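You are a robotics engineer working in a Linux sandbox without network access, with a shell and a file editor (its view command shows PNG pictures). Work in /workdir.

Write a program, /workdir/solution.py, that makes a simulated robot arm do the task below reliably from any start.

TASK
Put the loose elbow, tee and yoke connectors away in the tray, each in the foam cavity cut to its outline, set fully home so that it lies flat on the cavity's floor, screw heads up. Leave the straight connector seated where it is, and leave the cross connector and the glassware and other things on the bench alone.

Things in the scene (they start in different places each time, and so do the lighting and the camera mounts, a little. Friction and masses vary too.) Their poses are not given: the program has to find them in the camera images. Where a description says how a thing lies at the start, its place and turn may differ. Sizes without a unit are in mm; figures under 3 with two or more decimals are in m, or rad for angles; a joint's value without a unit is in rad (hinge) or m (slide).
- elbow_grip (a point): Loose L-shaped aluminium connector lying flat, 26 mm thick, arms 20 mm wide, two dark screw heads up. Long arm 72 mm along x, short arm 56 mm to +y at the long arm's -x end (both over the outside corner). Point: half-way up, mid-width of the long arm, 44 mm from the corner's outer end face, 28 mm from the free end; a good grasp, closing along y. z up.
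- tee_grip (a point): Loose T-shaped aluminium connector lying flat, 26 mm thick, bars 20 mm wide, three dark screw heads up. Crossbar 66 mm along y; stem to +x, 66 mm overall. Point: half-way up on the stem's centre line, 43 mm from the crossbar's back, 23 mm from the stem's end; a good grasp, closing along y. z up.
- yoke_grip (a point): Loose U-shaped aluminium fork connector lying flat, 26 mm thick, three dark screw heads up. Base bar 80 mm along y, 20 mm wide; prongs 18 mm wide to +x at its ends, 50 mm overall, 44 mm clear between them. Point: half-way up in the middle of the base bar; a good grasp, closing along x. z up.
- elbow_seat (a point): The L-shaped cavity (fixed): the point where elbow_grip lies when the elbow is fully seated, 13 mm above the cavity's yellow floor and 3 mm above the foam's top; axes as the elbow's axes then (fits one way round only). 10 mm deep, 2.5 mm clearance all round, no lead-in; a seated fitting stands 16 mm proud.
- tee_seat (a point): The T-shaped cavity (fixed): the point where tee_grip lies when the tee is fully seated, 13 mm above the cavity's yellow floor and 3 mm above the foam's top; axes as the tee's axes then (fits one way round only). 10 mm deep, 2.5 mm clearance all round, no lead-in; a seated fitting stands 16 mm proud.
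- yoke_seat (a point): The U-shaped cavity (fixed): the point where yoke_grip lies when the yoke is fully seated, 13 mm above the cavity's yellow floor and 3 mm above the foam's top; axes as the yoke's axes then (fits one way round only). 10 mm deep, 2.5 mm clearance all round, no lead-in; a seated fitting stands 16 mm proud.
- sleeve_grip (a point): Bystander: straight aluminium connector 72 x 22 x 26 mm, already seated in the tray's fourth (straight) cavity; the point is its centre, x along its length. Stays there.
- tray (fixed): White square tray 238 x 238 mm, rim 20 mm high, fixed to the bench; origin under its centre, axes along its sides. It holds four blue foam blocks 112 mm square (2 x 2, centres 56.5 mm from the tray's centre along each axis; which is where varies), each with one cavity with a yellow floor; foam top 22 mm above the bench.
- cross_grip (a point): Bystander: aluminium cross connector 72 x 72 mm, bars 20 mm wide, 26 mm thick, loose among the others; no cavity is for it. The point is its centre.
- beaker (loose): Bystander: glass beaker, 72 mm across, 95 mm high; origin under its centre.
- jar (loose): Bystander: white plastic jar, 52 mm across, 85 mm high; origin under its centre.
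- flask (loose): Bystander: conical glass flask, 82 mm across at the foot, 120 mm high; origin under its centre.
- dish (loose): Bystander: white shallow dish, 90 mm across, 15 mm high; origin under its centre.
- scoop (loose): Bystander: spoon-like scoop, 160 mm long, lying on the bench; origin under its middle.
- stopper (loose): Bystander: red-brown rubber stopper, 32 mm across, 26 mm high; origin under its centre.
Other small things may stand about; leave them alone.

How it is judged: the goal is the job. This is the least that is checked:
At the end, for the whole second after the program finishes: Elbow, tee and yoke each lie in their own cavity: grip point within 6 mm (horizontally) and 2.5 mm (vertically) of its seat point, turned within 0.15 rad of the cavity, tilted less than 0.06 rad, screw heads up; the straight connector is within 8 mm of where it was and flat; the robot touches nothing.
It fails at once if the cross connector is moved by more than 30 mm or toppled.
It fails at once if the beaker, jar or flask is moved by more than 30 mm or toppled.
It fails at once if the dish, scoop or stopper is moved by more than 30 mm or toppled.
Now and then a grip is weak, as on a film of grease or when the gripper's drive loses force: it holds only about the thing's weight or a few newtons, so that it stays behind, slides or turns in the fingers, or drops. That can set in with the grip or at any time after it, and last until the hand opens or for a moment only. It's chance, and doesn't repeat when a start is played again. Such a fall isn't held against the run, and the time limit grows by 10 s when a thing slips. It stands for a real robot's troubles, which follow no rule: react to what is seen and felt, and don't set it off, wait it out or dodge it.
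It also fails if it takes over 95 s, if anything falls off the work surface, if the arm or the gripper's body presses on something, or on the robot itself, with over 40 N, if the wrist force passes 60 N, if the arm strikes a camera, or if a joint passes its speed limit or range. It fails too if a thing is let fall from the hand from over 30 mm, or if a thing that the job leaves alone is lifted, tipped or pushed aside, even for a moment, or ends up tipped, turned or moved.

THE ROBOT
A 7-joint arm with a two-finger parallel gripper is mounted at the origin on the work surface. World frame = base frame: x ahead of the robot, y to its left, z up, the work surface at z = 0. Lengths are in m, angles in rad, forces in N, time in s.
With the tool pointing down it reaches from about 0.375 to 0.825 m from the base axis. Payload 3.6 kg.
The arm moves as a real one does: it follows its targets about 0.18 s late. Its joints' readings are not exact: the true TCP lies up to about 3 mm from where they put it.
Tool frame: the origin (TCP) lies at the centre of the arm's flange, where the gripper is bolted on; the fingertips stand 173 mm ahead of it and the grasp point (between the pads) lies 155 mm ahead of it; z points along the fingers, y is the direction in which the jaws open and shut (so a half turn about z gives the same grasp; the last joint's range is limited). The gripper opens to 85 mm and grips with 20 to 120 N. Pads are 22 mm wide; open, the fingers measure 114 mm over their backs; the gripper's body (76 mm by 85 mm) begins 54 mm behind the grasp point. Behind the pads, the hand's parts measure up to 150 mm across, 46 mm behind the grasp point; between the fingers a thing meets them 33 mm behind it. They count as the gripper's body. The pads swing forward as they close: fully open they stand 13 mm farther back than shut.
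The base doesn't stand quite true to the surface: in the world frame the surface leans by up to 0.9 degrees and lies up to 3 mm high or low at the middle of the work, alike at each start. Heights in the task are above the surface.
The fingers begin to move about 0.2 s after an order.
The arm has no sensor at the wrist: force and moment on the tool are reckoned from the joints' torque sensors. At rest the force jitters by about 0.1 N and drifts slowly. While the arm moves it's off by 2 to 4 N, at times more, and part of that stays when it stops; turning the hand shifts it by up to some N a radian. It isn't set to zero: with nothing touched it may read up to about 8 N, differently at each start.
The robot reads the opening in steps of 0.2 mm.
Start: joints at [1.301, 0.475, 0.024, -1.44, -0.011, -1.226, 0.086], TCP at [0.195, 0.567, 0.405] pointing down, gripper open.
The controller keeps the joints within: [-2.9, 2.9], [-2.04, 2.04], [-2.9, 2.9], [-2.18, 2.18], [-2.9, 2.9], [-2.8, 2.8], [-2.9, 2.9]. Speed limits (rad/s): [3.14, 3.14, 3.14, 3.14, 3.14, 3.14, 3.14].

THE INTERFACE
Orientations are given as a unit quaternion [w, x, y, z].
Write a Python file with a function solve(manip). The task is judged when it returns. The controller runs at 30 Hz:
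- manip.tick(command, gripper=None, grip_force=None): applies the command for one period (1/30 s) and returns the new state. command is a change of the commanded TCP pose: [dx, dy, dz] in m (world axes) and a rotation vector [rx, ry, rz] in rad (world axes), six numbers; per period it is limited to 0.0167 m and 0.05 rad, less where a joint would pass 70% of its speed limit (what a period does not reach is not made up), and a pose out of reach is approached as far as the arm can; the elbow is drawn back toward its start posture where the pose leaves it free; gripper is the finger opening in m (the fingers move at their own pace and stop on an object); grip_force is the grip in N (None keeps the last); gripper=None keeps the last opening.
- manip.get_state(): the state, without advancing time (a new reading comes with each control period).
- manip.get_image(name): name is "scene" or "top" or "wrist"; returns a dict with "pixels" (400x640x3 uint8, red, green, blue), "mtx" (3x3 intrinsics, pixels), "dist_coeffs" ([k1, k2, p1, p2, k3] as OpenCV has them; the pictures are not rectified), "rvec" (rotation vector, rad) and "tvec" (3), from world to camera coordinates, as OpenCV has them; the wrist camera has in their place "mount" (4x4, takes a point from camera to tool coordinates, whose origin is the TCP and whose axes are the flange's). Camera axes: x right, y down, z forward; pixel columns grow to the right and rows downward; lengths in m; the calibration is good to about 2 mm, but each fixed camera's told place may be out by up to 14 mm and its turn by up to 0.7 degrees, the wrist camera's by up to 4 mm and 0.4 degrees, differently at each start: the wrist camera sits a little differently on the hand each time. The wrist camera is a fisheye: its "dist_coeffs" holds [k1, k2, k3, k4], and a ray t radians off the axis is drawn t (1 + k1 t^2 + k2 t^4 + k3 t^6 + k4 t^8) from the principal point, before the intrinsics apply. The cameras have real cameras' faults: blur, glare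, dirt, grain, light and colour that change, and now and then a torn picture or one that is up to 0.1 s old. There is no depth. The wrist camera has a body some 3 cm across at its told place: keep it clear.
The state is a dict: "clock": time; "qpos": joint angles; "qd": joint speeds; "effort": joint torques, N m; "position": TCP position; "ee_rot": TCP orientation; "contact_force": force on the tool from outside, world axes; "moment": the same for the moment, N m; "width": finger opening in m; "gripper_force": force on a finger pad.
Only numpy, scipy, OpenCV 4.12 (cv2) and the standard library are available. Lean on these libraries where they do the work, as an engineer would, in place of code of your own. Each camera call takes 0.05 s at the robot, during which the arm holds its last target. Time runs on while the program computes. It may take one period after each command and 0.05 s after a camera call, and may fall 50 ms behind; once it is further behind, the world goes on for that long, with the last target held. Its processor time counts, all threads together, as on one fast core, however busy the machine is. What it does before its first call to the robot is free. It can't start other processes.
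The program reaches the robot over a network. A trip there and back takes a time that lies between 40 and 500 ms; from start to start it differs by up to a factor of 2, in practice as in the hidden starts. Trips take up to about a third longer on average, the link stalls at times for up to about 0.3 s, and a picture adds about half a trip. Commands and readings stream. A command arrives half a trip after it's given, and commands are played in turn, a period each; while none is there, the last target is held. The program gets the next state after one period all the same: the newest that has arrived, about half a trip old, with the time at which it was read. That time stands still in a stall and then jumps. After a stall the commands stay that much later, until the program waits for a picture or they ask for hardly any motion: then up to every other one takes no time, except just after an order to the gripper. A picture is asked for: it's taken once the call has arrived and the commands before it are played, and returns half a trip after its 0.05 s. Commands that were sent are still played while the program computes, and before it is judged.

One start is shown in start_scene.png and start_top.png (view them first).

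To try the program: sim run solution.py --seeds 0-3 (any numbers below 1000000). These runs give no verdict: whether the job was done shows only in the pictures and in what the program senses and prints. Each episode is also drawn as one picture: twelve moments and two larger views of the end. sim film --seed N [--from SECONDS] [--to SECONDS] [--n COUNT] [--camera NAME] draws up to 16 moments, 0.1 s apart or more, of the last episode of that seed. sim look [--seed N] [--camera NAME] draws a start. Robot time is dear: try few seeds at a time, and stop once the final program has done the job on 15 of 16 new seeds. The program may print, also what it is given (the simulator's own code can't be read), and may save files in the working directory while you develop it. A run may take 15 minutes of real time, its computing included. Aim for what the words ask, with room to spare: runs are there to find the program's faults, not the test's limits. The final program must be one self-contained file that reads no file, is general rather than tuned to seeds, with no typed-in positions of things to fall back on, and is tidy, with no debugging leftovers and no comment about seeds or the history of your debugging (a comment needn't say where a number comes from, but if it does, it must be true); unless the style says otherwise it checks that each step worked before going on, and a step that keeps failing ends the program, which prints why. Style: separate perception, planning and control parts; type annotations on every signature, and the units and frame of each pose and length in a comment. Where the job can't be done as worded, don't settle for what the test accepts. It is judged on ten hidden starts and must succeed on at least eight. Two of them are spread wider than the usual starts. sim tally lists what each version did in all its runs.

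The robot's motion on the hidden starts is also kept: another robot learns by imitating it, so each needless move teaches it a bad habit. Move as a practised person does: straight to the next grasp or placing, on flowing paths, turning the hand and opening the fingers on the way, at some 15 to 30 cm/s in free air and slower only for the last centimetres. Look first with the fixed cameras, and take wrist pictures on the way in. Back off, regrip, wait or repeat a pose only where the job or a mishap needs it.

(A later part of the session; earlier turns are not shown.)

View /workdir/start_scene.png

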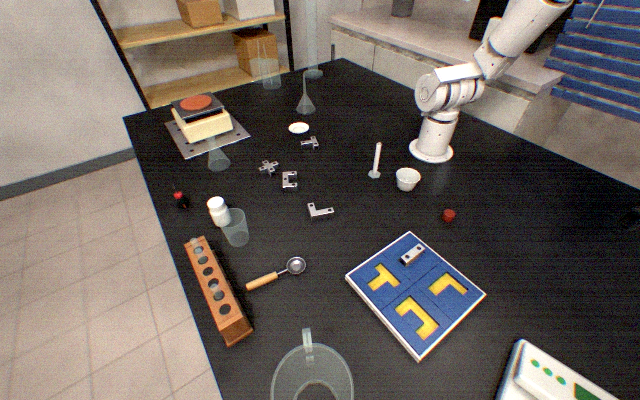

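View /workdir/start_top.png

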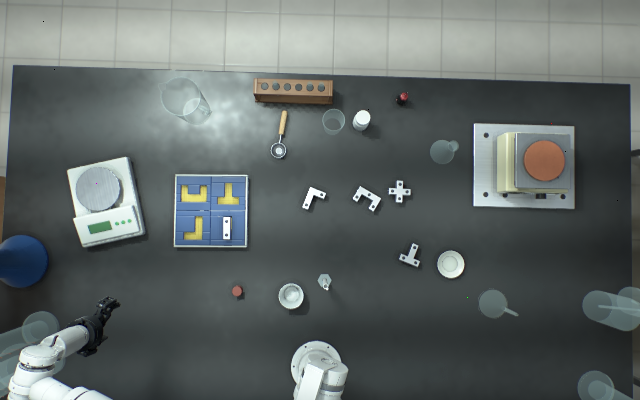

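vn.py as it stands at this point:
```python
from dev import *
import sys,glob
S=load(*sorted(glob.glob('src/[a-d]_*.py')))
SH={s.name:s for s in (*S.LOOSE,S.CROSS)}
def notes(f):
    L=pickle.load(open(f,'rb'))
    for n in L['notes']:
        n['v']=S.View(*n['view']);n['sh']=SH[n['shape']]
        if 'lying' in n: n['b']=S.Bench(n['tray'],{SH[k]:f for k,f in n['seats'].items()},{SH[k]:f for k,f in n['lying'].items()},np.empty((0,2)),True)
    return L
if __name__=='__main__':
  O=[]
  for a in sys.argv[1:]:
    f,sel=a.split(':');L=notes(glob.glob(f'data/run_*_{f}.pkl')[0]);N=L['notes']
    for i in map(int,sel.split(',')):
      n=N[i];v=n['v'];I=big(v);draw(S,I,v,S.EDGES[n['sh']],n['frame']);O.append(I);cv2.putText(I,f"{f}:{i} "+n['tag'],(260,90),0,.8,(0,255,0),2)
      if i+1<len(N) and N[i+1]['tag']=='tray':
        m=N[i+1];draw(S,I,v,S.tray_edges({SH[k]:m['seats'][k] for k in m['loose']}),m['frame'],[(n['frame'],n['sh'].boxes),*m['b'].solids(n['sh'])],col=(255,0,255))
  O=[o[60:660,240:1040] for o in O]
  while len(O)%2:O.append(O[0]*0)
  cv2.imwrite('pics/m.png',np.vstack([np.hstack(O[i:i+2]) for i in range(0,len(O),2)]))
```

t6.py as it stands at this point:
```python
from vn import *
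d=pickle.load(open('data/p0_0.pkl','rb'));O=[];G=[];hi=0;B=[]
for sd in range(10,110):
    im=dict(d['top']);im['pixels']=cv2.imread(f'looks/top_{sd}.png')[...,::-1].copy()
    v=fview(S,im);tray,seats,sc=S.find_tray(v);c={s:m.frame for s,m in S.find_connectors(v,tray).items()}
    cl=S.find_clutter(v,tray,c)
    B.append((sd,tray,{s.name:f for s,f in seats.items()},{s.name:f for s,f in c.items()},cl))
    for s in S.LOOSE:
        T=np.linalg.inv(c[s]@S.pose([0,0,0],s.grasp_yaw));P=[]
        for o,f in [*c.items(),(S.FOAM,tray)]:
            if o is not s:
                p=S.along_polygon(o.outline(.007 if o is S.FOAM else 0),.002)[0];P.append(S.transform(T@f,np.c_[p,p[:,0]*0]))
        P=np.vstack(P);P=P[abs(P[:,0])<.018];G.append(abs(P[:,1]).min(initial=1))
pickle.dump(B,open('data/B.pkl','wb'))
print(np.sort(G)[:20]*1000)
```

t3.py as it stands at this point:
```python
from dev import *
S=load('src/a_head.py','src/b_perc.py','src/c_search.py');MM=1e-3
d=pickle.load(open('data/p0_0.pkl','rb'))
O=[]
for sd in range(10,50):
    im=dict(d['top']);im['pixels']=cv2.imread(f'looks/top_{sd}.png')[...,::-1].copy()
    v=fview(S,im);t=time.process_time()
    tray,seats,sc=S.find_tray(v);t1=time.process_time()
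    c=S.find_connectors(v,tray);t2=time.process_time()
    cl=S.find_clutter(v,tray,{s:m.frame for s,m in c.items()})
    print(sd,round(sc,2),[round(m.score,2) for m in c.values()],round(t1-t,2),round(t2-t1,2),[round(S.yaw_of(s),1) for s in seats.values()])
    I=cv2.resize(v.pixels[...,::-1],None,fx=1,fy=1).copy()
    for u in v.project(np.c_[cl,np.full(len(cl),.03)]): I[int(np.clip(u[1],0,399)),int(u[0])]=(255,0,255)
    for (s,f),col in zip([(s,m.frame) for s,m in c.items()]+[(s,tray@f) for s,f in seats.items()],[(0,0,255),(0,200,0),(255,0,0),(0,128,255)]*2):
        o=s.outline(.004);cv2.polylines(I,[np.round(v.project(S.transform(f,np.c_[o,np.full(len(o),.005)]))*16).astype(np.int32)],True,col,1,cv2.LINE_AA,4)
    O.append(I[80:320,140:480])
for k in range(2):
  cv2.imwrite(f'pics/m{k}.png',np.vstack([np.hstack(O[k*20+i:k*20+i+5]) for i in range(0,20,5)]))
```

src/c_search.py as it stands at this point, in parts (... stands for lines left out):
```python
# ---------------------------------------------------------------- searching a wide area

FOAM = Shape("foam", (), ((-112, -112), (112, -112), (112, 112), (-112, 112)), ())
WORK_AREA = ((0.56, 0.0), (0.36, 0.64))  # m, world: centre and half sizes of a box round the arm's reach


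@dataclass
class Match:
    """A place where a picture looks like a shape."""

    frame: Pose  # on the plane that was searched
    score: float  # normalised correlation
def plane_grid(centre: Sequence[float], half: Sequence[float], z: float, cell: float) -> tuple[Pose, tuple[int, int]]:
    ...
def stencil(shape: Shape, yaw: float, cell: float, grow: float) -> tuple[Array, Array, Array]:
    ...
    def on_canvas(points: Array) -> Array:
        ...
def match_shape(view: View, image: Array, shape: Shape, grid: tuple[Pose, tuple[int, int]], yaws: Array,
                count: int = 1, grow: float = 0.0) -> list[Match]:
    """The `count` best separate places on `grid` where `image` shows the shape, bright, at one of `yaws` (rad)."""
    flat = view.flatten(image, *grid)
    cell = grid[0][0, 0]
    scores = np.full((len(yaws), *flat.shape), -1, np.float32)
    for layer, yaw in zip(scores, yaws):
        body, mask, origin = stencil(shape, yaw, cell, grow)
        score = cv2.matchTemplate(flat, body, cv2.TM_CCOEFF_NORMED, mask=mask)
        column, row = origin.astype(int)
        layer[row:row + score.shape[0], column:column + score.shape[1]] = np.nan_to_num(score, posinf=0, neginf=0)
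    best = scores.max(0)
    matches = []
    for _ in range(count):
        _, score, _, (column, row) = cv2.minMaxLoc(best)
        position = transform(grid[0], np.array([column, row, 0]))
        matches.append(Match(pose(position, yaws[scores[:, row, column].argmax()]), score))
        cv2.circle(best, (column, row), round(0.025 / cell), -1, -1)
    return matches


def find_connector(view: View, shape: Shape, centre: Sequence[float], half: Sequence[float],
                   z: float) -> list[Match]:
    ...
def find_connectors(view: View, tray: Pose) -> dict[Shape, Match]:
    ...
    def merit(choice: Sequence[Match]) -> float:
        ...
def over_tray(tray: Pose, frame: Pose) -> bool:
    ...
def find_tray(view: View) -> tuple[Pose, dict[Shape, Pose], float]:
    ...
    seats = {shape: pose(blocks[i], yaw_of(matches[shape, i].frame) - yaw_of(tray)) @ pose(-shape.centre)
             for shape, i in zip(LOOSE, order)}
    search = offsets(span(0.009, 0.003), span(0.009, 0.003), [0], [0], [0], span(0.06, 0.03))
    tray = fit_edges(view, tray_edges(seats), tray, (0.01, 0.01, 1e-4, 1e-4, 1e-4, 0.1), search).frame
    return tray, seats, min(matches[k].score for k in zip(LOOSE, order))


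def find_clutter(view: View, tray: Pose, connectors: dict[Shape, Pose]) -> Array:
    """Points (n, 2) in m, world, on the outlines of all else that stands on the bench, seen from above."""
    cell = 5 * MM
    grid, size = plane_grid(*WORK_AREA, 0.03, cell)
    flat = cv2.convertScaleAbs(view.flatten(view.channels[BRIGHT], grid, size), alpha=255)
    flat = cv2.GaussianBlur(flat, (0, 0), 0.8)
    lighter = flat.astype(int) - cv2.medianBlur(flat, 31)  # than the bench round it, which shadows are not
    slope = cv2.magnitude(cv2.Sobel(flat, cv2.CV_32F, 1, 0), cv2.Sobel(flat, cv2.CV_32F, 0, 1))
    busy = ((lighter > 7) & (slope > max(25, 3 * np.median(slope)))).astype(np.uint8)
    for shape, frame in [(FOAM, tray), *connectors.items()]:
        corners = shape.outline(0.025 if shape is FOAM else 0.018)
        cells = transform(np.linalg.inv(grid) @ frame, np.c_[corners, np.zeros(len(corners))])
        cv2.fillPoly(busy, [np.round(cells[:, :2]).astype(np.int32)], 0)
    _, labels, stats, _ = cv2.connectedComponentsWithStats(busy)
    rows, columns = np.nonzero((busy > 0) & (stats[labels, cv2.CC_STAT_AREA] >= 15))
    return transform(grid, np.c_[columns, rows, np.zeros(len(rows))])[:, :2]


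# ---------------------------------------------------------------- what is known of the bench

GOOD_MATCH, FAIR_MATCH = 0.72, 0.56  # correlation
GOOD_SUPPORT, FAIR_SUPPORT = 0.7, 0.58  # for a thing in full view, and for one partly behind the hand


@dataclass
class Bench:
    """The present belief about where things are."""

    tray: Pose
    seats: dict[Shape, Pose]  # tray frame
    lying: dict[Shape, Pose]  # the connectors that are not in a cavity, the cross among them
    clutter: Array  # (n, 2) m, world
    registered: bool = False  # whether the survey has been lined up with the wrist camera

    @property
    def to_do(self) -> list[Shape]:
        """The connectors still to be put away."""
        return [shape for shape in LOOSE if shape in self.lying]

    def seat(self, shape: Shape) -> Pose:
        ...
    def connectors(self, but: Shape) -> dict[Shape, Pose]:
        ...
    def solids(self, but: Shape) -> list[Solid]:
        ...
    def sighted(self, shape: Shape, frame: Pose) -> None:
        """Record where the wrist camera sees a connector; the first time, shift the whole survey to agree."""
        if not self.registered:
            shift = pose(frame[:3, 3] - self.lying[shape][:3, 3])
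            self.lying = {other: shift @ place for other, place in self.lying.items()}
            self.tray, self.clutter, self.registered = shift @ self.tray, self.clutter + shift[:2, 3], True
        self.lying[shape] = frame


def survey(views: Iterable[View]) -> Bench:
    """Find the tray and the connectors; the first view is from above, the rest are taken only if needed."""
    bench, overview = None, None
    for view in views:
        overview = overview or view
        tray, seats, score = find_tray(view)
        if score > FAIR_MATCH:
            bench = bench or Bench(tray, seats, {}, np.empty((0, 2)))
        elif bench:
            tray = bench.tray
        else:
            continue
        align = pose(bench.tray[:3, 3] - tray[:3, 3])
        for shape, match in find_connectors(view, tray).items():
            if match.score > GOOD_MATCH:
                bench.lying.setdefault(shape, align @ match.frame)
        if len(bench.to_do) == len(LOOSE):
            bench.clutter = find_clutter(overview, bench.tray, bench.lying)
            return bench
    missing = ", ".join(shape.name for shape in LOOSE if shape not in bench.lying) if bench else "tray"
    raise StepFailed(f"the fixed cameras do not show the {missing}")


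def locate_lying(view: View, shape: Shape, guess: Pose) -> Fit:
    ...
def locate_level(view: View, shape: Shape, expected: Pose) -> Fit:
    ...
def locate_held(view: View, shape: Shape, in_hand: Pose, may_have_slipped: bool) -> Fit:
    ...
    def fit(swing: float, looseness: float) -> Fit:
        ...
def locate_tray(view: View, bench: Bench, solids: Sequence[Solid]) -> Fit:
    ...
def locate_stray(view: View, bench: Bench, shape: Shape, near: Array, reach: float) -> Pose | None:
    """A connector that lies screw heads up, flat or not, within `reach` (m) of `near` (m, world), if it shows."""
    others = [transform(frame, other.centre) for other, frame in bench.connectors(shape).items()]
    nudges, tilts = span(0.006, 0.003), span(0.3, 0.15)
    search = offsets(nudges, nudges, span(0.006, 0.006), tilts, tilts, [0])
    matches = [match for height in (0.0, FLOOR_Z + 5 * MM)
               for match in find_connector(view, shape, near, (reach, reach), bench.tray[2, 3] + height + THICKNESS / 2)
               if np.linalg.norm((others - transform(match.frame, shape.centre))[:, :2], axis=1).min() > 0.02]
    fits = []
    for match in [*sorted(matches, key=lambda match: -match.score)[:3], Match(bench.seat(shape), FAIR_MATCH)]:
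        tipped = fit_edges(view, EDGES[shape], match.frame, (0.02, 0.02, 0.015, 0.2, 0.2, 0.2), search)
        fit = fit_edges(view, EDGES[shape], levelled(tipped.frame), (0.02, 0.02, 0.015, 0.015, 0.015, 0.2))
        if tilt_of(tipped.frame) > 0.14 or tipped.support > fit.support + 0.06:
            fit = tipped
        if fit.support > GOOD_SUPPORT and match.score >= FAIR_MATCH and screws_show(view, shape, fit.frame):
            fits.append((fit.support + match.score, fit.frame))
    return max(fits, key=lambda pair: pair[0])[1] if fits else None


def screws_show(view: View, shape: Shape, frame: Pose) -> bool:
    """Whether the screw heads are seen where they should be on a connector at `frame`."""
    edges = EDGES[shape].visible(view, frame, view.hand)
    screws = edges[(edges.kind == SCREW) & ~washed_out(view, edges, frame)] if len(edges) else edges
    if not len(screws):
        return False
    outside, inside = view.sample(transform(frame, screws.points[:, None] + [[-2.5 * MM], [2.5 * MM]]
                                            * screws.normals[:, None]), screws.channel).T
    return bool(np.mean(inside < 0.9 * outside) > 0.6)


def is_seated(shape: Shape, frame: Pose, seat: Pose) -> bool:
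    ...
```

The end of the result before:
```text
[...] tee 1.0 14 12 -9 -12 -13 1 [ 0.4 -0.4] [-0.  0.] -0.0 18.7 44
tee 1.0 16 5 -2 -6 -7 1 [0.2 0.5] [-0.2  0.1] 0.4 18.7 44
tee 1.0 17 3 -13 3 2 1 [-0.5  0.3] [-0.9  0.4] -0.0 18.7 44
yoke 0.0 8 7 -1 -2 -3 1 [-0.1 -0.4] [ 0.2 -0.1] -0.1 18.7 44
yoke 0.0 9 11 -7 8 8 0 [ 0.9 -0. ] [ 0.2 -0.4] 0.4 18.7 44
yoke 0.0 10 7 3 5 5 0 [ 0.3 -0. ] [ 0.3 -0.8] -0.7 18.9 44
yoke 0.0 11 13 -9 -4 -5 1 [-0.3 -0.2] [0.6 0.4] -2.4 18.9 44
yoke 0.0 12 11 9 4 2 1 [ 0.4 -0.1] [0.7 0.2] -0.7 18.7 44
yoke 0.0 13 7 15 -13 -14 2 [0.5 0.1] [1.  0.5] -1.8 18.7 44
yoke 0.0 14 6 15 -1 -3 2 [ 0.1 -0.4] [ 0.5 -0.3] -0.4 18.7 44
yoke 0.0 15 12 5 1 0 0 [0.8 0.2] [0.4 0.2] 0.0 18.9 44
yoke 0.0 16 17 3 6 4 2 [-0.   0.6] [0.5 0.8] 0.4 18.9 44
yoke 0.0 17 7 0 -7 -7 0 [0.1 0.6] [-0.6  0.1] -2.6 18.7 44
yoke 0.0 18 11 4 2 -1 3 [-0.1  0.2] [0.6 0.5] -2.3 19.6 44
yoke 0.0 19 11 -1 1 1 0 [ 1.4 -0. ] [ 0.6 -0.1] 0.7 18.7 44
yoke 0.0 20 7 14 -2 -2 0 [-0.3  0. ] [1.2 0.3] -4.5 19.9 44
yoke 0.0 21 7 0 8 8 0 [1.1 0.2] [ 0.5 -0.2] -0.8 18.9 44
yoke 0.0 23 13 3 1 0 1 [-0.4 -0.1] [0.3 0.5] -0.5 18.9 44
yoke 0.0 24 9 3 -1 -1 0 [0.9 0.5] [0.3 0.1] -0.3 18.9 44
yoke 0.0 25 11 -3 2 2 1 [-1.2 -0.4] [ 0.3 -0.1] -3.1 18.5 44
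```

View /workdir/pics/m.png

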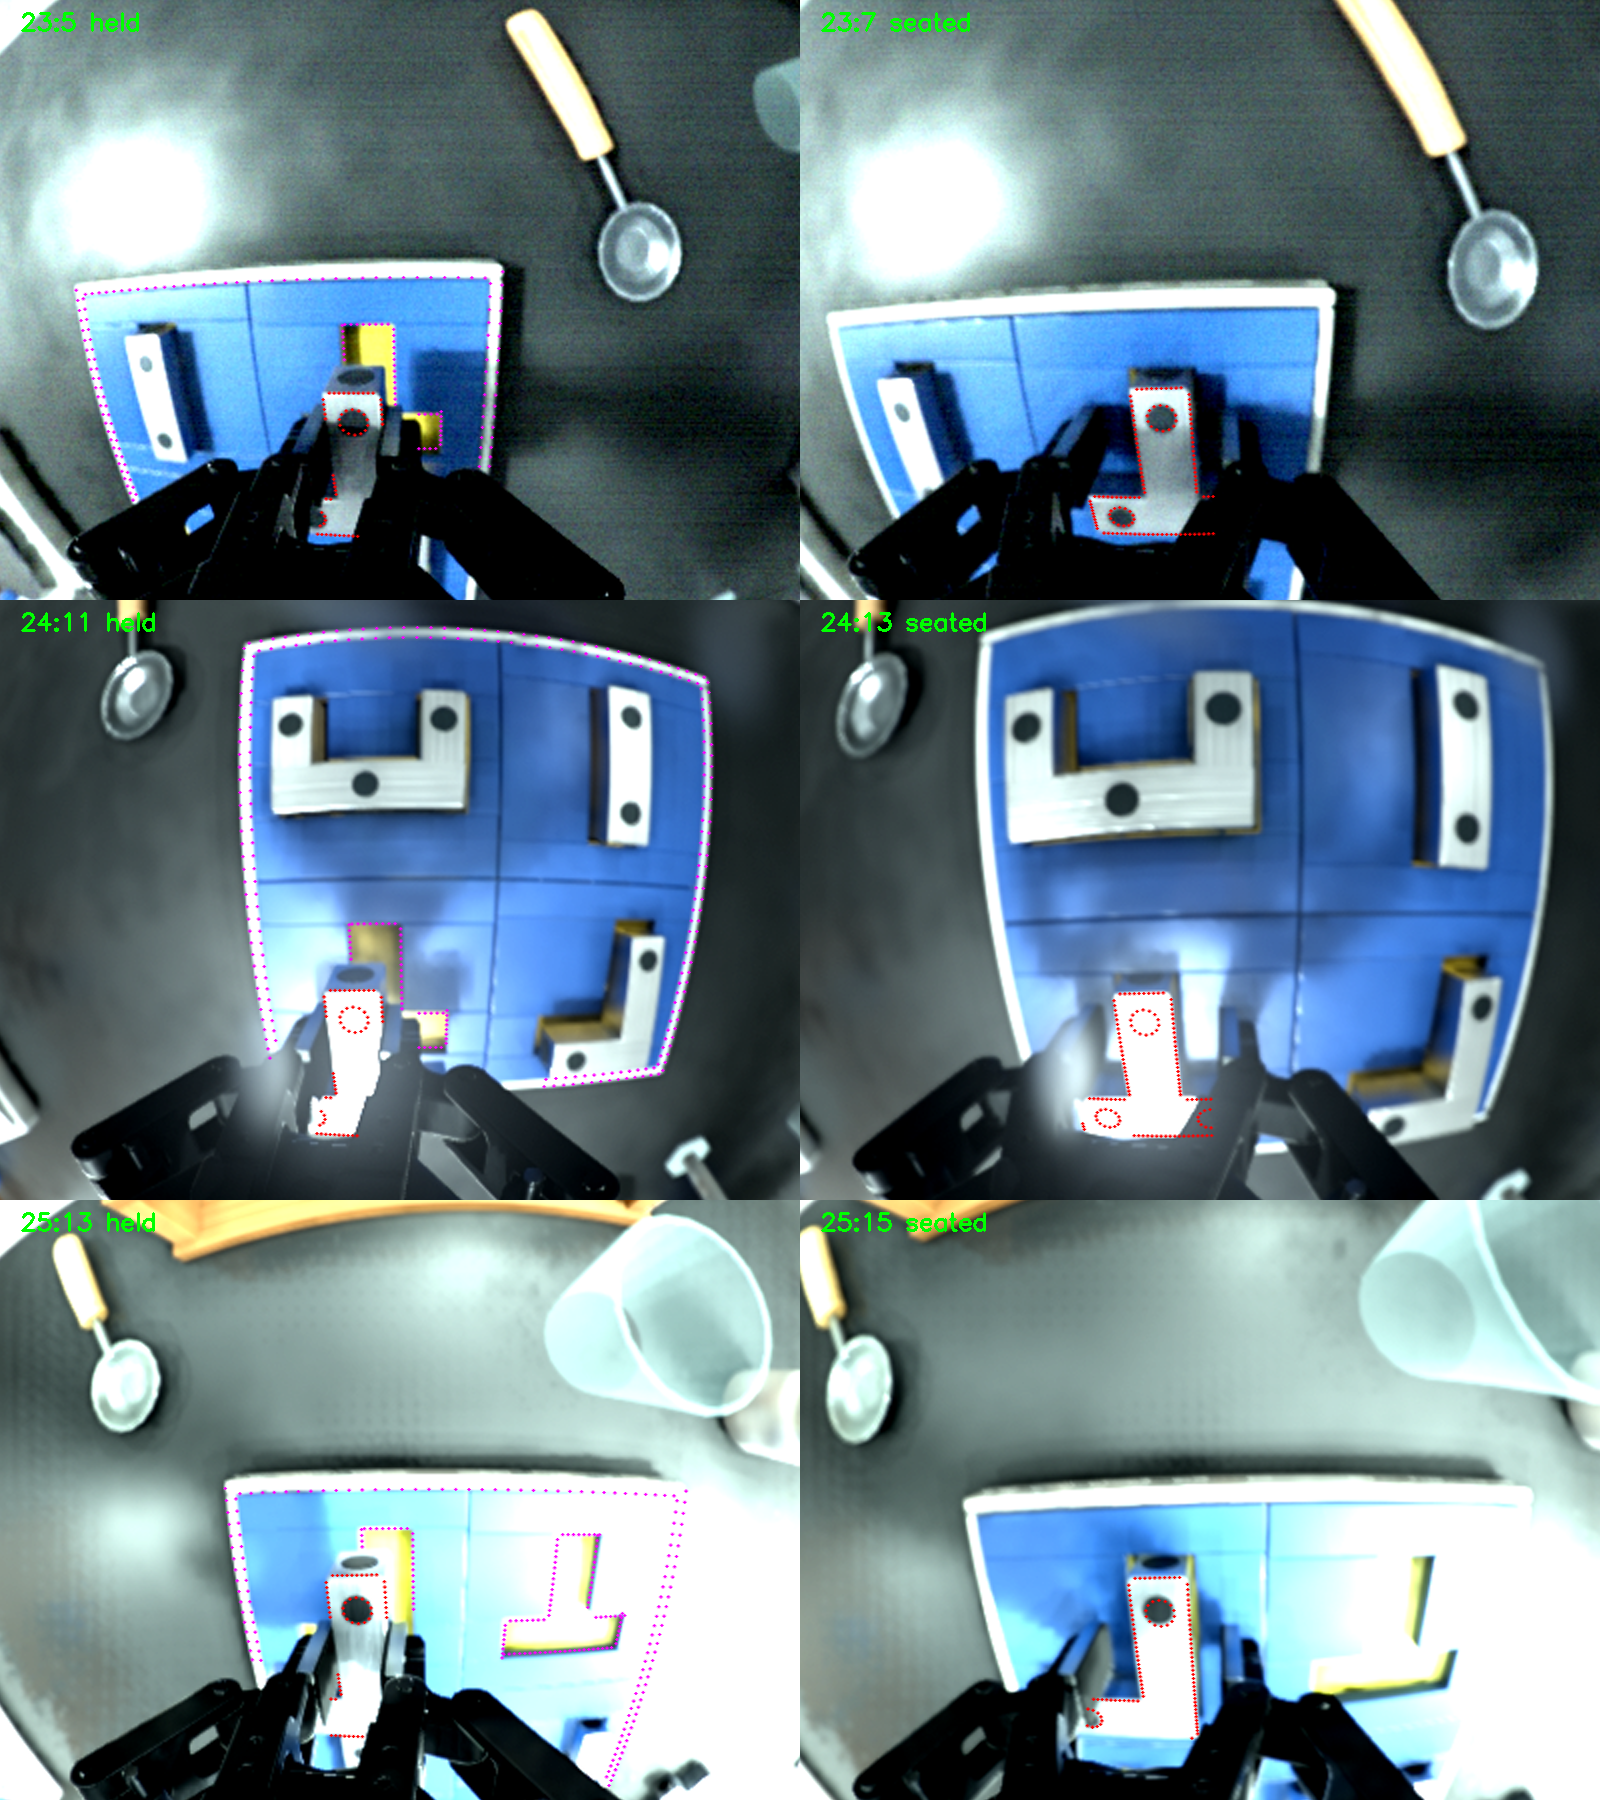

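```bash
cd /workdir && cat > t21.py <<'E'
from vn import *
for K,i in ((23,7),(24,13)):
    L=notes(glob.glob(f'data/run_*_{K}.pkl')[0]);n=L['notes'][i];k=n['tick'];pr=[p for p in L['press'] if p[0]<=k][-1];print(K,'press end',pr[0],'pic',k,'seen tool',n['v'].tool[:3,3]*1000)
    for j in range(pr[0]-12,k+8,2):
        c,g,s=L['ticks'][j];tip=s['position']+Ro.from_quat(s['ee_rot'],scalar_first=True).apply([0,0,.173])
        print(j,round(s['clock'],2),(tip-pr[1][:3])*1000,s['contact_force'].round(1),round(s['width']*1000,1),round(s['gripper_force']),s['position']*1000)
E
OMP_NUM_THREADS=1 python3 t21.py
```

```text
23 press end 758 pic 782 seen tool [654.65 273.48 199.89]
746 26.93 [-0.15 -0.07  0.48] [ 1.9  2.7 -0.8] 19.0 41 [654.48 274.14 203.42]
748 27.0 [-0.15 -0.07 -0.1 ] [ 1.8  2.1 -0.8] 19.0 41 [654.47 274.15 202.84]
750 27.07 [-0.15 -0.07 -0.68] [ 1.4  2.3 -0.7] 19.0 41 [654.47 274.14 202.25]
752 27.13 [-0.16 -0.08 -1.25] [2.1 3.4 0.3] 19.0 41 [654.47 274.14 201.69]
754 27.2 [-0.15 -0.08 -1.47] [1.  3.  2.8] 19.0 43 [654.49 274.16 201.47]
756 27.27 [-0.15 -0.08 -1.5 ] [1.2 3.  5.1] 19.0 44 [654.52 274.19 201.43]
758 27.33 [-0.15 -0.09 -1.55] [0.5 2.9 8.4] 19.0 46 [654.54 274.23 201.39]
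760 27.4 [-0.1  -0.09 -1.59] [-0.2  2.3 10.7] 19.0 48 [654.55 274.24 201.35]
762 27.47 [-0.09 -0.09 -1.64] [-1.2  1.5 13.6] 19.0 50 [654.55 274.26 201.29]
764 27.53 [-0.07 -0.07 -1.69] [-2.2  0.7 16.6] 19.0 52 [654.54 274.29 201.25]
766 27.61 [-0.05 -0.07 -1.73] [-3.5  0.3 19.3] 19.0 54 [654.54 274.3  201.21]
768 27.67 [-0.04 -0.07 -1.75] [-3.8  0.  20.4] 19.0 55 [654.53 274.31 201.19]
770 27.73 [-0.03 -0.06 -1.76] [-4.9 -0.7 20.9] 19.0 55 [654.55 274.33 201.18]
772 27.8 [-0.06 -0.07 -1.75] [-3.2  0.3 20. ] 19.0 55 [654.56 274.33 201.19]
774 27.87 [-0.1  -0.11 -1.76] [-1.   0.5 16. ] 19.6 35 [654.57 274.34 201.17]
776 27.93 [-0.78 -3.96 -2.09] [-8.4 -3.3 16.4] 28.7 8 [654.46 271.96 200.83]
778 28.01 [ 0.1  -6.07 -2.84] [1.9 2.6 2. ] 39.9 0 [655.62 268.94 200.09]
780 28.07 [ 2.07 -7.02 -2.69] [0.6 2.5 2.3] 44.0 0 [656.86 267.63 200.25]
782 28.48 [-0.84  1.27 -3.05] [0.3 4.  1.9] 44.0 0 [653.94 275.53 199.88]
784 28.54 [-0.87  1.32 -3.08] [0.2 3.6 1.7] 44.0 0 [653.91 275.61 199.85]
786 28.62 [-1.11  1.63 -3.12] [0.5 3.8 1.8] 44.0 0 [653.73 275.94 199.82]
788 28.68 [-1.27  1.83 -3.04] [1.  3.7 2. ] 44.0 0 [653.63 276.11 199.9 ]
24 press end 959 pic 972 seen tool [515.03 200.7  198.16]
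947 34.95 [-0.07 -0.05  3.67] [-1.6  4.3 -0.9] 19.0 42 [514.93 201.58 203.32]
949 35.02 [-0.07 -0.04  2.79] [-1.8  4.  -0.7] 19.0 42 [514.93 201.59 202.43]
951 35.08 [-0.07 -0.05  2.03] [-0.7  4.1 -1.2] 19.0 42 [514.93 201.58 201.68]
953 35.15 [-0.08 -0.05  1.14] [-0.9  3.6 -0.7] 19.0 42 [514.92 201.58 200.78]
955 35.22 [-0.08 -0.04  0.41] [-0.4  3.3 -0.2] 19.0 42 [514.93 201.59 200.05]
957 35.27 [-0.07 -0.04 -0.2 ] [-1.6  3.7  0.2] 19.0 42 [514.93 201.58 199.45]
959 35.35 [-0.04 -0.06 -0.46] [-1.2  4.1  8.2] 19.0 46 [515.01 201.61 199.19]
961 35.42 [-0.03 -0.06 -0.52] [-1.5  4.7 14. ] 19.0 49 [515.06 201.65 199.13]
963 35.48 [-0.01 -0.05 -0.59] [-3.1  3.4 18.7] 19.0 52 [515.11 201.68 199.06]
965 35.55 [ 0.   -0.04 -0.61] [-4.2  3.4 20.3] 19.0 53 [515.12 201.7  199.04]
967 35.62 [ 0.   -0.04 -0.61] [-4.  3. 21.] 19.0 53 [515.14 201.73 199.04]
969 35.68 [-0.02 -0.07 -0.62] [-2.8  3.1 15.9] 19.6 34 [515.16 201.75 199.02]
971 35.74 [-0.44 -3.09 -0.88] [-5.9 -1.1  8.7] 27.4 4 [515.09 199.79 198.75]
973 36.05 [-0.78  1.17 -1.71] [-1.3  5.3 -0.4] 44.0 0 [514.48 202.81 197.93]
975 36.12 [-0.74  0.63 -1.66] [-1.7  5.   0.8] 44.0 0 [514.58 202.32 197.98]
977 36.18 [-0.62  0.59 -1.68] [-1.5  4.7  0.7] 44.0 0 [514.65 202.26 197.97]
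979 36.25 [-0.63  0.67 -1.71] [-1.4  5.   1.6] 44.0 0 [514.63 202.37 197.94]
```

```bash
cd /workdir && cat > t22.py <<'E'
from vn import *
R=[]
for f in sorted(glob.glob('data/run_*.pkl'),key=lambda f:int(f[:-4].split('_')[-1])):
    K=int(f[:-4].split('_')[-1])
    if K<int(sys.argv[1]): continue
    L=notes(f);N=L['notes']
    for i,n in enumerate(N):
        if n['tag']=='seated':
            pr=[p for p in L['press'] if p[0]<=n['tick']][-1];T=[t[2] for t in L['ticks'][pr[0]-1:n['tick']+2]]
            tip=np.array([s['position']+Ro.from_quat(s['ee_rot'],scalar_first=True).apply([0,0,.173]) for s in T])
            h=N[i-2];ih=np.linalg.inv(h['v'].tool)@h['frame']
            fo=[s['contact_force'][2] for s in T if s['width']>T[0]['width']+.0003][0]-T[-1]['contact_force'][2]
            R.append((round(np.linalg.norm((tip-tip[0])[:,:2],axis=1).max()*1000,1),K,n['shape'],round(ih[2,3]*1000-173,1),round(pr[2]*1000,1),round(fo),round((tip[-1,2]-tip[0,2])*1000,1)))
for r in sorted(R): print(*r)
E
OMP_NUM_THREADS=1 python3 t22.py 8
```

```text
0.2 8 tee 0.5 -1.1 0 -0.0
0.2 9 yoke -0.3 0.4 0 0.3
0.2 11 elbow 1.3 0.3 0 -0.9
0.2 13 tee 0.5 -0.5 2 0.0
0.2 16 tee 0.9 0.4 2 0.1
0.3 14 tee 1.5 -0.0 -1 0.0
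0.3 14 yoke 1.3 -0.4 17 -1.4
0.3 15 elbow 1.0 -2.7 15 -0.9
0.3 17 yoke -1.4 -2.6 0 0.3
0.3 23 elbow -0.0 0.9 0 0.0
0.4 12 tee 0.5 -2.6 5 -1.2
0.4 12 yoke 1.7 -0.7 5 -1.2
0.4 13 yoke 1.9 -1.8 14 -2.2
0.4 16 elbow 1.1 -0.6 5 -0.0
0.4 17 tee -0.3 -0.0 0 0.3
0.5 10 tee 1.1 3.3 0 -1.5
0.5 10 yoke -0.2 -0.7 0 0.1
0.5 11 tee 1.1 -2.5 0 0.0
0.5 12 elbow 0.3 -2.6 3 -1.5
0.5 16 yoke 0.9 0.4 11 -1.9
0.5 21 yoke -0.2 -0.8 -2 0.1
0.5 24 yoke 1.0 -0.3 0 0.3
0.5 25 elbow 0.1 -2.0 6 -1.7
0.6 8 elbow 0.9 -2.0 1 -0.0
0.6 9 elbow 1.5 1.7 1 0.1
0.6 15 yoke -0.2 0.0 0 0.1
0.6 18 tee 0.2 1.2 2 0.3
0.6 19 elbow -0.4 -3.0 1 0.1
0.6 21 elbow 0.4 1.2 0 0.1
0.6 25 tee 0.6 -6.0 18 -2.7
0.7 8 yoke -0.6 -0.1 1 -0.3
0.7 13 elbow -0.6 0.8 1 -1.9
0.7 19 yoke -0.0 0.7 0 0.2
0.7 22 tee 1.3 2.0 1 0.0
0.8 20 elbow -1.8 -1.6 0 0.0
0.8 21 tee -0.5 -0.2 -1 0.1
0.9 22 elbow -1.4 0.3 -1 -0.0
1.0 11 yoke -0.4 -2.4 12 -0.5
1.0 19 tee -0.5 -0.1 2 0.1
1.1 10 elbow -1.4 -3.2 -2 0.1
1.2 17 elbow 0.8 1.7 -1 -2.4
1.2 22 yoke 0.4 -0.3 0 -0.7
1.3 18 yoke -1.0 -2.3 4 -0.6
1.3 23 yoke 0.7 -0.5 6 -0.7
1.3 24 elbow 1.4 3.2 13 -0.8
1.4 20 yoke -0.2 -4.5 0 -0.5
1.4 25 yoke 1.0 -3.1 3 -0.5
1.5 18 elbow 0.6 -2.8 4 -1.4
2.4 9 tee 0.8 -2.5 1 0.2
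3.1 24 tee -0.0 -0.4 16 -1.3
7.3 23 tee -1.1 -1.5 15 -1.6
```

```bash
cd /workdir && cat > t23.py <<'E'
from vn import *
fe=S.fit_edges;F=[]
def spy(*a): r=fe(*a);F.append(r);return r
S.fit_edges=spy
for f in sorted(glob.glob('data/run_*.pkl'),key=lambda f:int(f[:-4].split('_')[-1])):
    K=int(f[:-4].split('_')[-1])
    if K<7: continue
    L=notes(f);N=L['notes']
    for i,n in enumerate(N):
        if n['tag']=='held' and n['shape']!='yoke':
            v=n['v'];v.jaw_shift=0;F.clear();ih=np.linalg.inv(v.tool)@n['ref'];b=S.locate_held(v,n['sh'],ih,True)
            pit=lambda f:round(Ro.from_matrix((np.linalg.inv(n['ref'])@f.frame)[:3,:3]).as_rotvec()[1]*1000)
            pr=[p for p in L['press'] if p[0]>n['tick']]
            if abs(pit(b))>45: print(K,i,n['shape'],S.heavy_side(n['sh'],ih),[(pit(f),round(f.support,2)) for f in F[1:]],'used',pit(S.Fit(n['frame'],0)),'touch',round(pr[0][2]*1000,1) if pr else None)
E
OMP_NUM_THREADS=1 python3 t23.py
```

```text
7 1 elbow -1.0 [(19, 0.83), (17, 0.85), (-95, 0.86), (-123, 0.86)] used 6 touch 1.5
7 9 tee 1.0 [(-106, 0.91), (-142, 0.93), (-132, 0.95), (-128, 0.94)] used -8 touch 8.0
7 11 tee 1.0 [(-66, 0.84), (-247, 0.88), (-151, 0.89), (-141, 0.88)] used -9 touch 8.7
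7 13 tee 1.0 [(-65, 0.85), (-244, 0.85), (-150, 0.89), (-140, 0.89)] used -9 touch 9.4
7 15 tee 1.0 [(-74, 0.82), (-243, 0.87), (-154, 0.89), (-145, 0.88)] used -9 touch 8.6
7 19 tee 1.0 [(-115, 0.89), (-150, 0.92), (-145, 0.92), (-139, 0.92)] used -6 touch 9.9
7 21 tee 1.0 [(-78, 0.82), (-253, 0.84), (-171, 0.88), (-165, 0.88)] used -8 touch 9.3
7 23 tee 1.0 [(-85, 0.83), (-271, 0.82), (-173, 0.88), (-162, 0.87)] used -7 touch 9.5
7 25 tee 1.0 [(-87, 0.83), (-258, 0.84), (-168, 0.89), (-161, 0.89)] used -6 touch -2.8
10 1 elbow -1.0 [(17, 0.83), (12, 0.82), (-96, 0.83), (-149, 0.9)] used 18 touch -3.2
10 9 tee -1.0 [(-59, 0.96), (-69, 0.95), (-77, 0.95), (-86, 0.95)] used -69 touch 3.3
18 5 tee -1.0 [(-22, 0.79), (-52, 0.91), (-60, 0.92), (-231, 0.92)] used -48 touch 1.2
22 11 tee -1.0 [(-35, 0.44), (-102, 0.45), (-138, 0.39), (-215, 0.36)] used -71 touch 2.0
24 3 elbow -1.0 [(19, 0.82), (-82, 0.85), (-131, 0.9), (-202, 0.95)] used -202 touch 3.2
24 11 tee -1.0 [(24, 0.86), (-17, 0.86), (-123, 0.83), (-194, 0.9)] used 24 touch -0.4
```

```bash
cd /workdir && cat > t24.py <<'E'
from vn import *
def spy(view,shape,frame):
    e=S.EDGES[shape].visible(view,frame,view.hand);a=e[e.kind==S.SCREW];s=a[~S.washed_out(view,a,frame)]
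    o,i=view.sample(S.transform(frame,a.points[:,None]+[[-.0025],[.0025]]*a.normals[:,None]),a.channel).T
    r=ss(view,shape,frame);print('    ',len(a),len(s),np.percentile(i/o,[10,40,60,90]),np.median(o).round(2),frame[:3,3]*1000,r);return r
ss=S.screws_show;S.screws_show=spy
for f in sorted(glob.glob('data/run_*.pkl'),key=lambda f:int(f[:-4].split('_')[-1])):
    K=int(f[:-4].split('_')[-1])
    if K<14: continue
    L=notes(f)
    for i,n in enumerate(L['notes']):
        if n['tag']=='stray':
            print(K,i,n['shape']);S.locate_stray(n['v'],n['b'],n['sh'],n['frame'][:3,3],.2)
E
OMP_NUM_THREADS=1 python3 t24.py
```

```text
14 1 elbow
     28 28 [0.17 0.18 0.19 0.2 ] 0.89 [521.3  156.37  31.82] True
     28 28 [0.17 0.18 0.19 0.2 ] 0.89 [521.38 156.35  32.05] True
     28 28 [0.17 0.18 0.19 0.2 ] 0.89 [521.4  156.35  32.09] True
14 8 tee
     42 42 [0.22 0.24 0.25 0.48] 0.99 [ 550.02 -212.02   14.52] True
     42 42 [0.22 0.24 0.25 0.48] 0.99 [ 550.03 -212.04   14.59] True
15 1 elbow
     28 28 [0.19 0.21 0.25 0.26] 0.95 [469.44  72.4   35.42] True
     28 28 [0.19 0.21 0.25 0.26] 0.95 [469.45  72.39  35.47] True
     28 28 [ 0.23  0.25  1.01 97.03] 0.76 [543.7  -21.84 -14.64] False
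15 8 yoke
     42 42 [0.19 0.22 0.23 0.26] 0.86 [ 558.   -225.37   11.19] True
     42 42 [0.19 0.22 0.23 0.26] 0.86 [ 558.   -225.37   11.17] True
15 14 tee
     42 42 [0.24 0.25 0.26 0.29] 0.93 [535.15 228.02  26.74] True
     42 42 [0.24 0.25 0.26 0.29] 0.93 [535.18 228.01  26.83] True
     42 42 [0.24 0.25 0.26 0.29] 0.93 [535.19 228.02  26.89] True
16 1 tee
     42 42 [0.21 0.25 0.27 0.28] 0.93 [468.27 155.03  17.06] True
     42 42 [0.21 0.25 0.27 0.28] 0.93 [468.26 155.03  17.04] True
16 7 elbow
     28 28 [0.27 0.3  0.37 0.43] 0.92 [511.88  43.66  15.95] True
     28 28 [0.27 0.3  0.37 0.43] 0.92 [511.88  43.68  15.93] True
     14 14 [0.55 0.94 1.03 1.45] 0.24 [474.69 257.72  22.49] False
16 13 yoke
     42 42 [0.31 0.39 0.41 0.57] 1.0 [461.72  93.15  16.9 ] True
     42 42 [0.31 0.39 0.41 0.57] 1.0 [461.73  93.15  16.94] True
20 9 tee
20 10 tee
20 11 tee
21 9 elbow
     28 28 [0.44 0.52 0.53 0.58] 1.0 [ 439.24 -147.02   11.13] True
     28 28 [0.44 0.52 0.53 0.58] 1.0 [ 439.23 -147.03   11.21] True
22 17 tee
     42 42 [0.27 0.35 0.36 0.42] 1.0 [503.05  23.29  14.79] True
     42 42 [0.27 0.35 0.36 0.42] 1.0 [503.02  23.28  14.86] True
     14 14 [0.64 0.84 0.94 1.33] 0.31 [591.68 330.63  20.68] False
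23 8 tee
     42 42 [0.3  0.35 0.37 0.38] 0.99 [654.56 274.66  29.7 ] True
     42 42 [0.3  0.35 0.37 0.38] 0.99 [654.58 274.66  29.82] True
     42 42 [0.3  0.35 0.37 0.38] 0.99 [654.58 274.66  29.79] True
24 14 tee
     42 14 [0.61 1.   1.   1.01] 1.0 [464.46  57.62 -15.24] False
     42 14 [0.62 1.   1.   1.01] 1.0 [464.38  57.33 -15.99] False
     42 28 [0.45 0.55 0.8  1.  ] 0.98 [435.4   89.14 -21.79] True
     42 14 [0.6  0.96 1.   1.  ] 1.0 [512.54 202.89  18.88] True
25 5 yoke
     42 0 [0.88 0.89 0.9  0.93] 1.0 [ 452.87 -206.08   15.78] False
25 6 yoke
     42 0 [0.89 0.98 0.99 1.  ] 1.0 [ 453.41 -205.4    14.15] False
     42 0 [0.89 0.98 0.99 1.  ] 1.0 [ 453.41 -205.39   14.2 ] False
25 7 yoke
     42 5 [0.85 0.88 0.89 0.92] 1.0 [ 452.72 -205.71   16.71] True
     42 5 [0.85 0.88 0.89 0.92] 1.0 [ 452.75 -205.69   16.67] True
25 17 tee
```

```bash
cd /workdir && cat > t25.py <<'E'
from vn import *
L=notes(glob.glob('data/run_*_25.pkl')[0]);n=L['notes'][17];v=n['v'];b=n['b']
fe=S.fit_edges
def spy(*a): r=fe(*a);print('  fit',r.frame[:3,3]*1000,round(S.tilt_of(r.frame),2),round(r.support,2));return r
S.fit_edges=spy
for near,reach in ((n['ref'][:3,3],.14),(n['frame'][:3,3],.2)):
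    print([(round(m.score,2),m.frame[:2,3]*1000) for m in S.find_connector(v,n['sh'],near,(reach,reach),b.tray[2,3]+.013)])
    print(S.locate_stray(v,b,n['sh'],near,reach) is not None)
E
OMP_NUM_THREADS=1 python3 t25.py; python3 vn.py 25:16,17
```

View /workdir/pics/m.png

```text
[(0.76, array([ 562.82, -372.92])), (0.53, array([ 615.91, -315.85])), (0.52, array([ 611.75, -302.85])), (0.5, array([ 657.09, -291.85])), (0.49, array([ 624.41, -289.35])), (0.46, array([ 641.25, -316.85]))]
  fit [ 563.74 -375.65   13.74] 0.02 1.0
  fit [ 563.88 -375.84   13.07] 0.0 1.0
  fit [ 617.7  -318.12   22.47] 0.01 0.02
  fit [ 615.26 -322.83   20.86] 0.0 0.03
  fit [ 609.9  -327.55   58.58] 0.05 0.12
  fit [ 607.96 -326.94   64.65] 0.0 0.12
  fit [668.31  36.11  34.17] 0.01 0.0
  fit [668.31  36.11  34.17] 0.0 0.0
True
[(0.53, array([ 617.04, -316.84])), (0.53, array([ 630.04, -530.25])), (0.53, array([ 643.72, -506.43])), (0.5, array([ 645.88, -278.  ])), (0.49, array([ 625.54, -290.34])), (0.49, array([ 651.88, -305.84]))]
  fit [ 636.12 -480.62   51.19] 0.24 0.48
  fit [ 634.81 -480.51   49.88] 0.0 0.51
  fit [ 618.18 -507.24   46.58] 0.33 0.47
  fit [ 621.   -507.54   50.16] 0.01 0.56
  fit [ 615.73 -314.84   29.11] 0.04 0.04
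  fit [ 613.05 -314.36   47.45] 0.0 0.05
  fit [668.31  36.11  34.17] 0.01 0.0
  fit [668.31  36.11  34.17] 0.0 0.0
False
```

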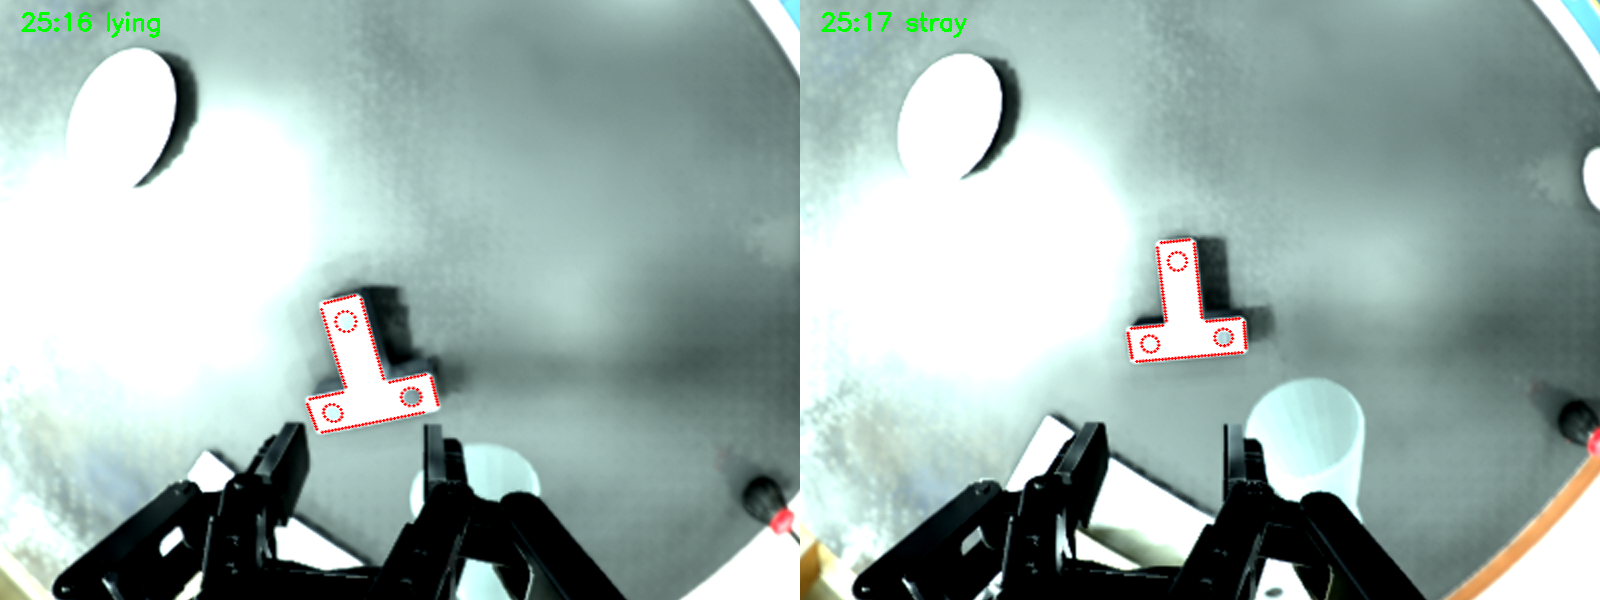

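```bash
cd /workdir && cp -r src src_v10 && grep -l "B.pkl','wb" *.py; python3 - <<'E'
import re
def sub(f,a,b):
    s=open(f).read();assert s.count(a)==1,(f,a);open(f,'w').write(s.replace(a,b))
c='src/c_search.py'
sub(c,"""    flat = view.flatten(image, *grid)
    cell =""","""    flat = view.flatten(image, *grid)
    flat[::2, ::2] += 0.02  # a faint pattern, so that blank patches such as glare correlate with nothing
    cell =""")
s=open(c).read()
a=s.index('def find_clutter');b=s.index('# ---------------------------------------------------------------- what is known')
s=s[:a]+'''def find_clutter(view: View, tray: Pose, connectors: dict[Shape, Pose]) -> Array:
    """Points (n, 3) in m, world, of all else on the bench, seen from above: at LOW_Z, and TALL_Z where that may be."""
    grid, size = plane_grid(*WORK_AREA, LOW_Z, 5 * MM)
    flat = cv2.convertScaleAbs(view.flatten(view.channels[BRIGHT], grid, size), alpha=255)
    flat = cv2.GaussianBlur(flat, (0, 0), 0.8)
    lighter = flat.astype(int) - cv2.medianBlur(flat, 31)  # than the bench round it, which shadows are not
    slope = cv2.magnitude(cv2.Sobel(flat, cv2.CV_32F, 1, 0), cv2.Sobel(flat, cv2.CV_32F, 0, 1))
    busy = ((lighter > 7) & (slope > max(25, 3 * np.median(slope)))).astype(np.uint8)
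    for shape, frame in [(FOAM, tray), *connectors.items()]:
        corners = shape.outline(0.025 if shape is FOAM else 0.018)
        cells = transform(np.linalg.inv(grid) @ frame, np.c_[corners, np.zeros(len(corners))])
        cv2.fillPoly(busy, [np.round(cells[:, :2]).astype(np.int32)], 0)
    points = [np.empty((0, 3))]
    for contour in cv2.findContours(busy, cv2.RETR_EXTERNAL, cv2.CHAIN_APPROX_NONE)[0]:
        if len(contour) < 12:
            continue
        outline = transform(grid, np.pad(contour[:, 0], ((0, 0), (0, 1))))
        # Whatever is tall also hides the bench under its top. Glass shows only in part, hence the hull.
        feet, tops = (view.eye + (outline - view.eye) * (view.eye[2] - z) / (view.eye[2] - LOW_Z) for z in (0, TALL_Z))
        area, both = cv2.intersectConvexConvex(*(cv2.convexHull(np.float32(p[:, :2] / MM)) for p in (feet, tops)))
        points.append(outline)
        if area > 0:
            points.append(np.pad(dotted(both[:, 0] * MM, 5 * MM), ((0, 0), (0, 1)), constant_values=TALL_Z))
    return np.vstack(points)


def dotted(corners: Array, step: float) -> Array:
    """Points (n, 2) `step` (m) apart all round a polygon (m)."""
    ring = np.r_[corners, corners[:1]]
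    distances = np.r_[0, np.cumsum(np.linalg.norm(np.diff(ring, axis=0), axis=1))]
    return np.column_stack([np.interp(np.arange(0, distances[-1], step), distances, axis) for axis in ring.T])


'''+s[b:]
open(c,'w').write(s)
sub(c,"""round the arm's reach
""","""round the arm's reach
LOW_Z, TALL_Z = 0.03, 0.09  # m: heights of clutter that the fingertips, and the hand's knuckles, could meet
""")
sub(c,"clutter: Array  # (n, 2) m, world","clutter: Array  # (n, 3) m, world")
sub(c,"self.clutter + shift[:2, 3], True","self.clutter + shift[:3, 3], True")
sub(c,"np.empty((0, 2)))","np.empty((0, 3)))")
sub(c,"""        if fit.support > GOOD_SUPPORT and match.score >= FAIR_MATCH and screws_show(view, shape, fit.frame):
""","""        plausible = match.score >= FAIR_MATCH and fit.frame[2, 3] > bench.tray[2, 3] - 3 * MM
        if plausible and fit.support > GOOD_SUPPORT and screws_show(view, shape, fit.frame):
""")
sub(c,'''"""Whether the screw heads are seen where they should be on a connector at `frame`."""
    edges = EDGES[shape].visible(view, frame, view.hand)
    screws = edges[(edges.kind == SCREW) & ~washed_out(view, edges, frame)] if len(edges) else edges
    if not len(screws):
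        return False
''','''"""Whether the screw heads of a connector at `frame` are seen, as far as the hand and glare allow."""
    edges = EDGES[shape].visible(view, frame, view.hand)
    screws = edges[(edges.kind == SCREW) & ~washed_out(view, edges, frame)] if len(edges) else edges
    if not len(screws):
        return True
''')
E
cat t5.py t6.py | head -60
```

```text
t6.py
from vn import *
L=notes('data/run_48857_2.pkl')
log,pics=pickle.load(open('data/p1.pkl','rb'))
O=[]
for v in (L['notes'][5]['v'],L['notes'][7]['v'],wview(S,*pics[2]),wview(S,*pics[1])):
    G=v.tool@np.array([[0,0,1,.012],[.00025,0,0,-.09],[0,-.00025,0,.19],[0,0,0,1]])
    I=v.flatten((255*(v.pixels[...,::-1]/255)**.5).astype(np.uint8),G,(720,480))
    for y in range(-80,81,10): cv2.line(I,((y+90)*4,0),((y+90)*4,480),(0,0,255) if y==0 else (0,120,0),1)
    for z in range(80,190,10): cv2.line(I,(0,(190-z)*4),(720,(190-z)*4),(0,120,0),1);cv2.putText(I,str(z),(0,(190-z)*4),0,.4,(0,255,255))
    cv2.putText(I,f'{v.opening*1000:.0f}',(600,30),0,.8,(0,255,255));O.append(I)
cv2.imwrite('pics/m.png',np.vstack([np.hstack(O[:2]),np.hstack(O[2:])]))
T=L['ticks'];z=np.cumsum([t[0][2] for t in T])+.403
print([round(t[2]['position'][2]-.173,3) for t in T[::12]])
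k=L['images'][-1][4]
for i in range(k-24,k+6): s=T[i][2];print(round(s['clock'],2),round(z[i]*1000,1),round(s['position'][2]*1000,1),s['contact_force'].round(1),T[i][1],round(s['width'],4),round(s['gripper_force'],1))
k=L['images'][-3][4]
for i in range(k+20,k+56): s=T[i][2];print(round(s['clock'],2),round(z[i]*1000,1),round(s['position'][2]*1000,1),s['contact_force'].round(1),T[i][1],round(s['width'],4),round(s['gripper_force'],1))
for im in L['images']: print(im[0],round(im[2]['clock'],2),round(im[3]['clock'],2),round(T[min(im[4]+3,len(T)-1)][2]['clock'],2))
b=S.survey([fview(S,L['images'][0][1])]);print(len(b.clutter))
I=np.zeros((700,1300,3),np.uint8)
for p in b.clutter: cv2.circle(I,(int(650-p[1]*1000),int(950-p[0]*1000)),2,(255,0,255),-1)
for t in T: p=t[2]['position'];cv2.circle(I,(int(650-p[1]*1000),int(950-p[0]*1000)),1,(0,255,0),-1)
cv2.imwrite('pics/m0.png',I)
from vn import *
d=pickle.load(open('data/p0_0.pkl','rb'));O=[];G=[];hi=0;B=[]
for sd in range(10,110):
    im=dict(d['top']);im['pixels']=cv2.imread(f'looks/top_{sd}.png')[...,::-1].copy()
    v=fview(S,im);tray,seats,sc=S.find_tray(v);c={s:m.frame for s,m in S.find_connectors(v,tray).items()}
    cl=S.find_clutter(v,tray,c)
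    B.append((sd,tray,{s.name:f for s,f in seats.items()},{s.name:f for s,f in c.items()},cl))
    for s in S.LOOSE:
        T=np.linalg.inv(c[s]@S.pose([0,0,0],s.grasp_yaw));P=[]
        for o,f in [*c.items(),(S.FOAM,tray)]:
            if o is not s:
                p=S.along_polygon(o.outline(.007 if o is S.FOAM else 0),.002)[0];P.append(S.transform(T@f,np.c_[p,p[:,0]*0]))
        P=np.vstack(P);P=P[abs(P[:,0])<.018];G.append(abs(P[:,1]).min(initial=1))
pickle.dump(B,open('data/B.pkl','wb'))
print(np.sort(G)[:20]*1000)
```

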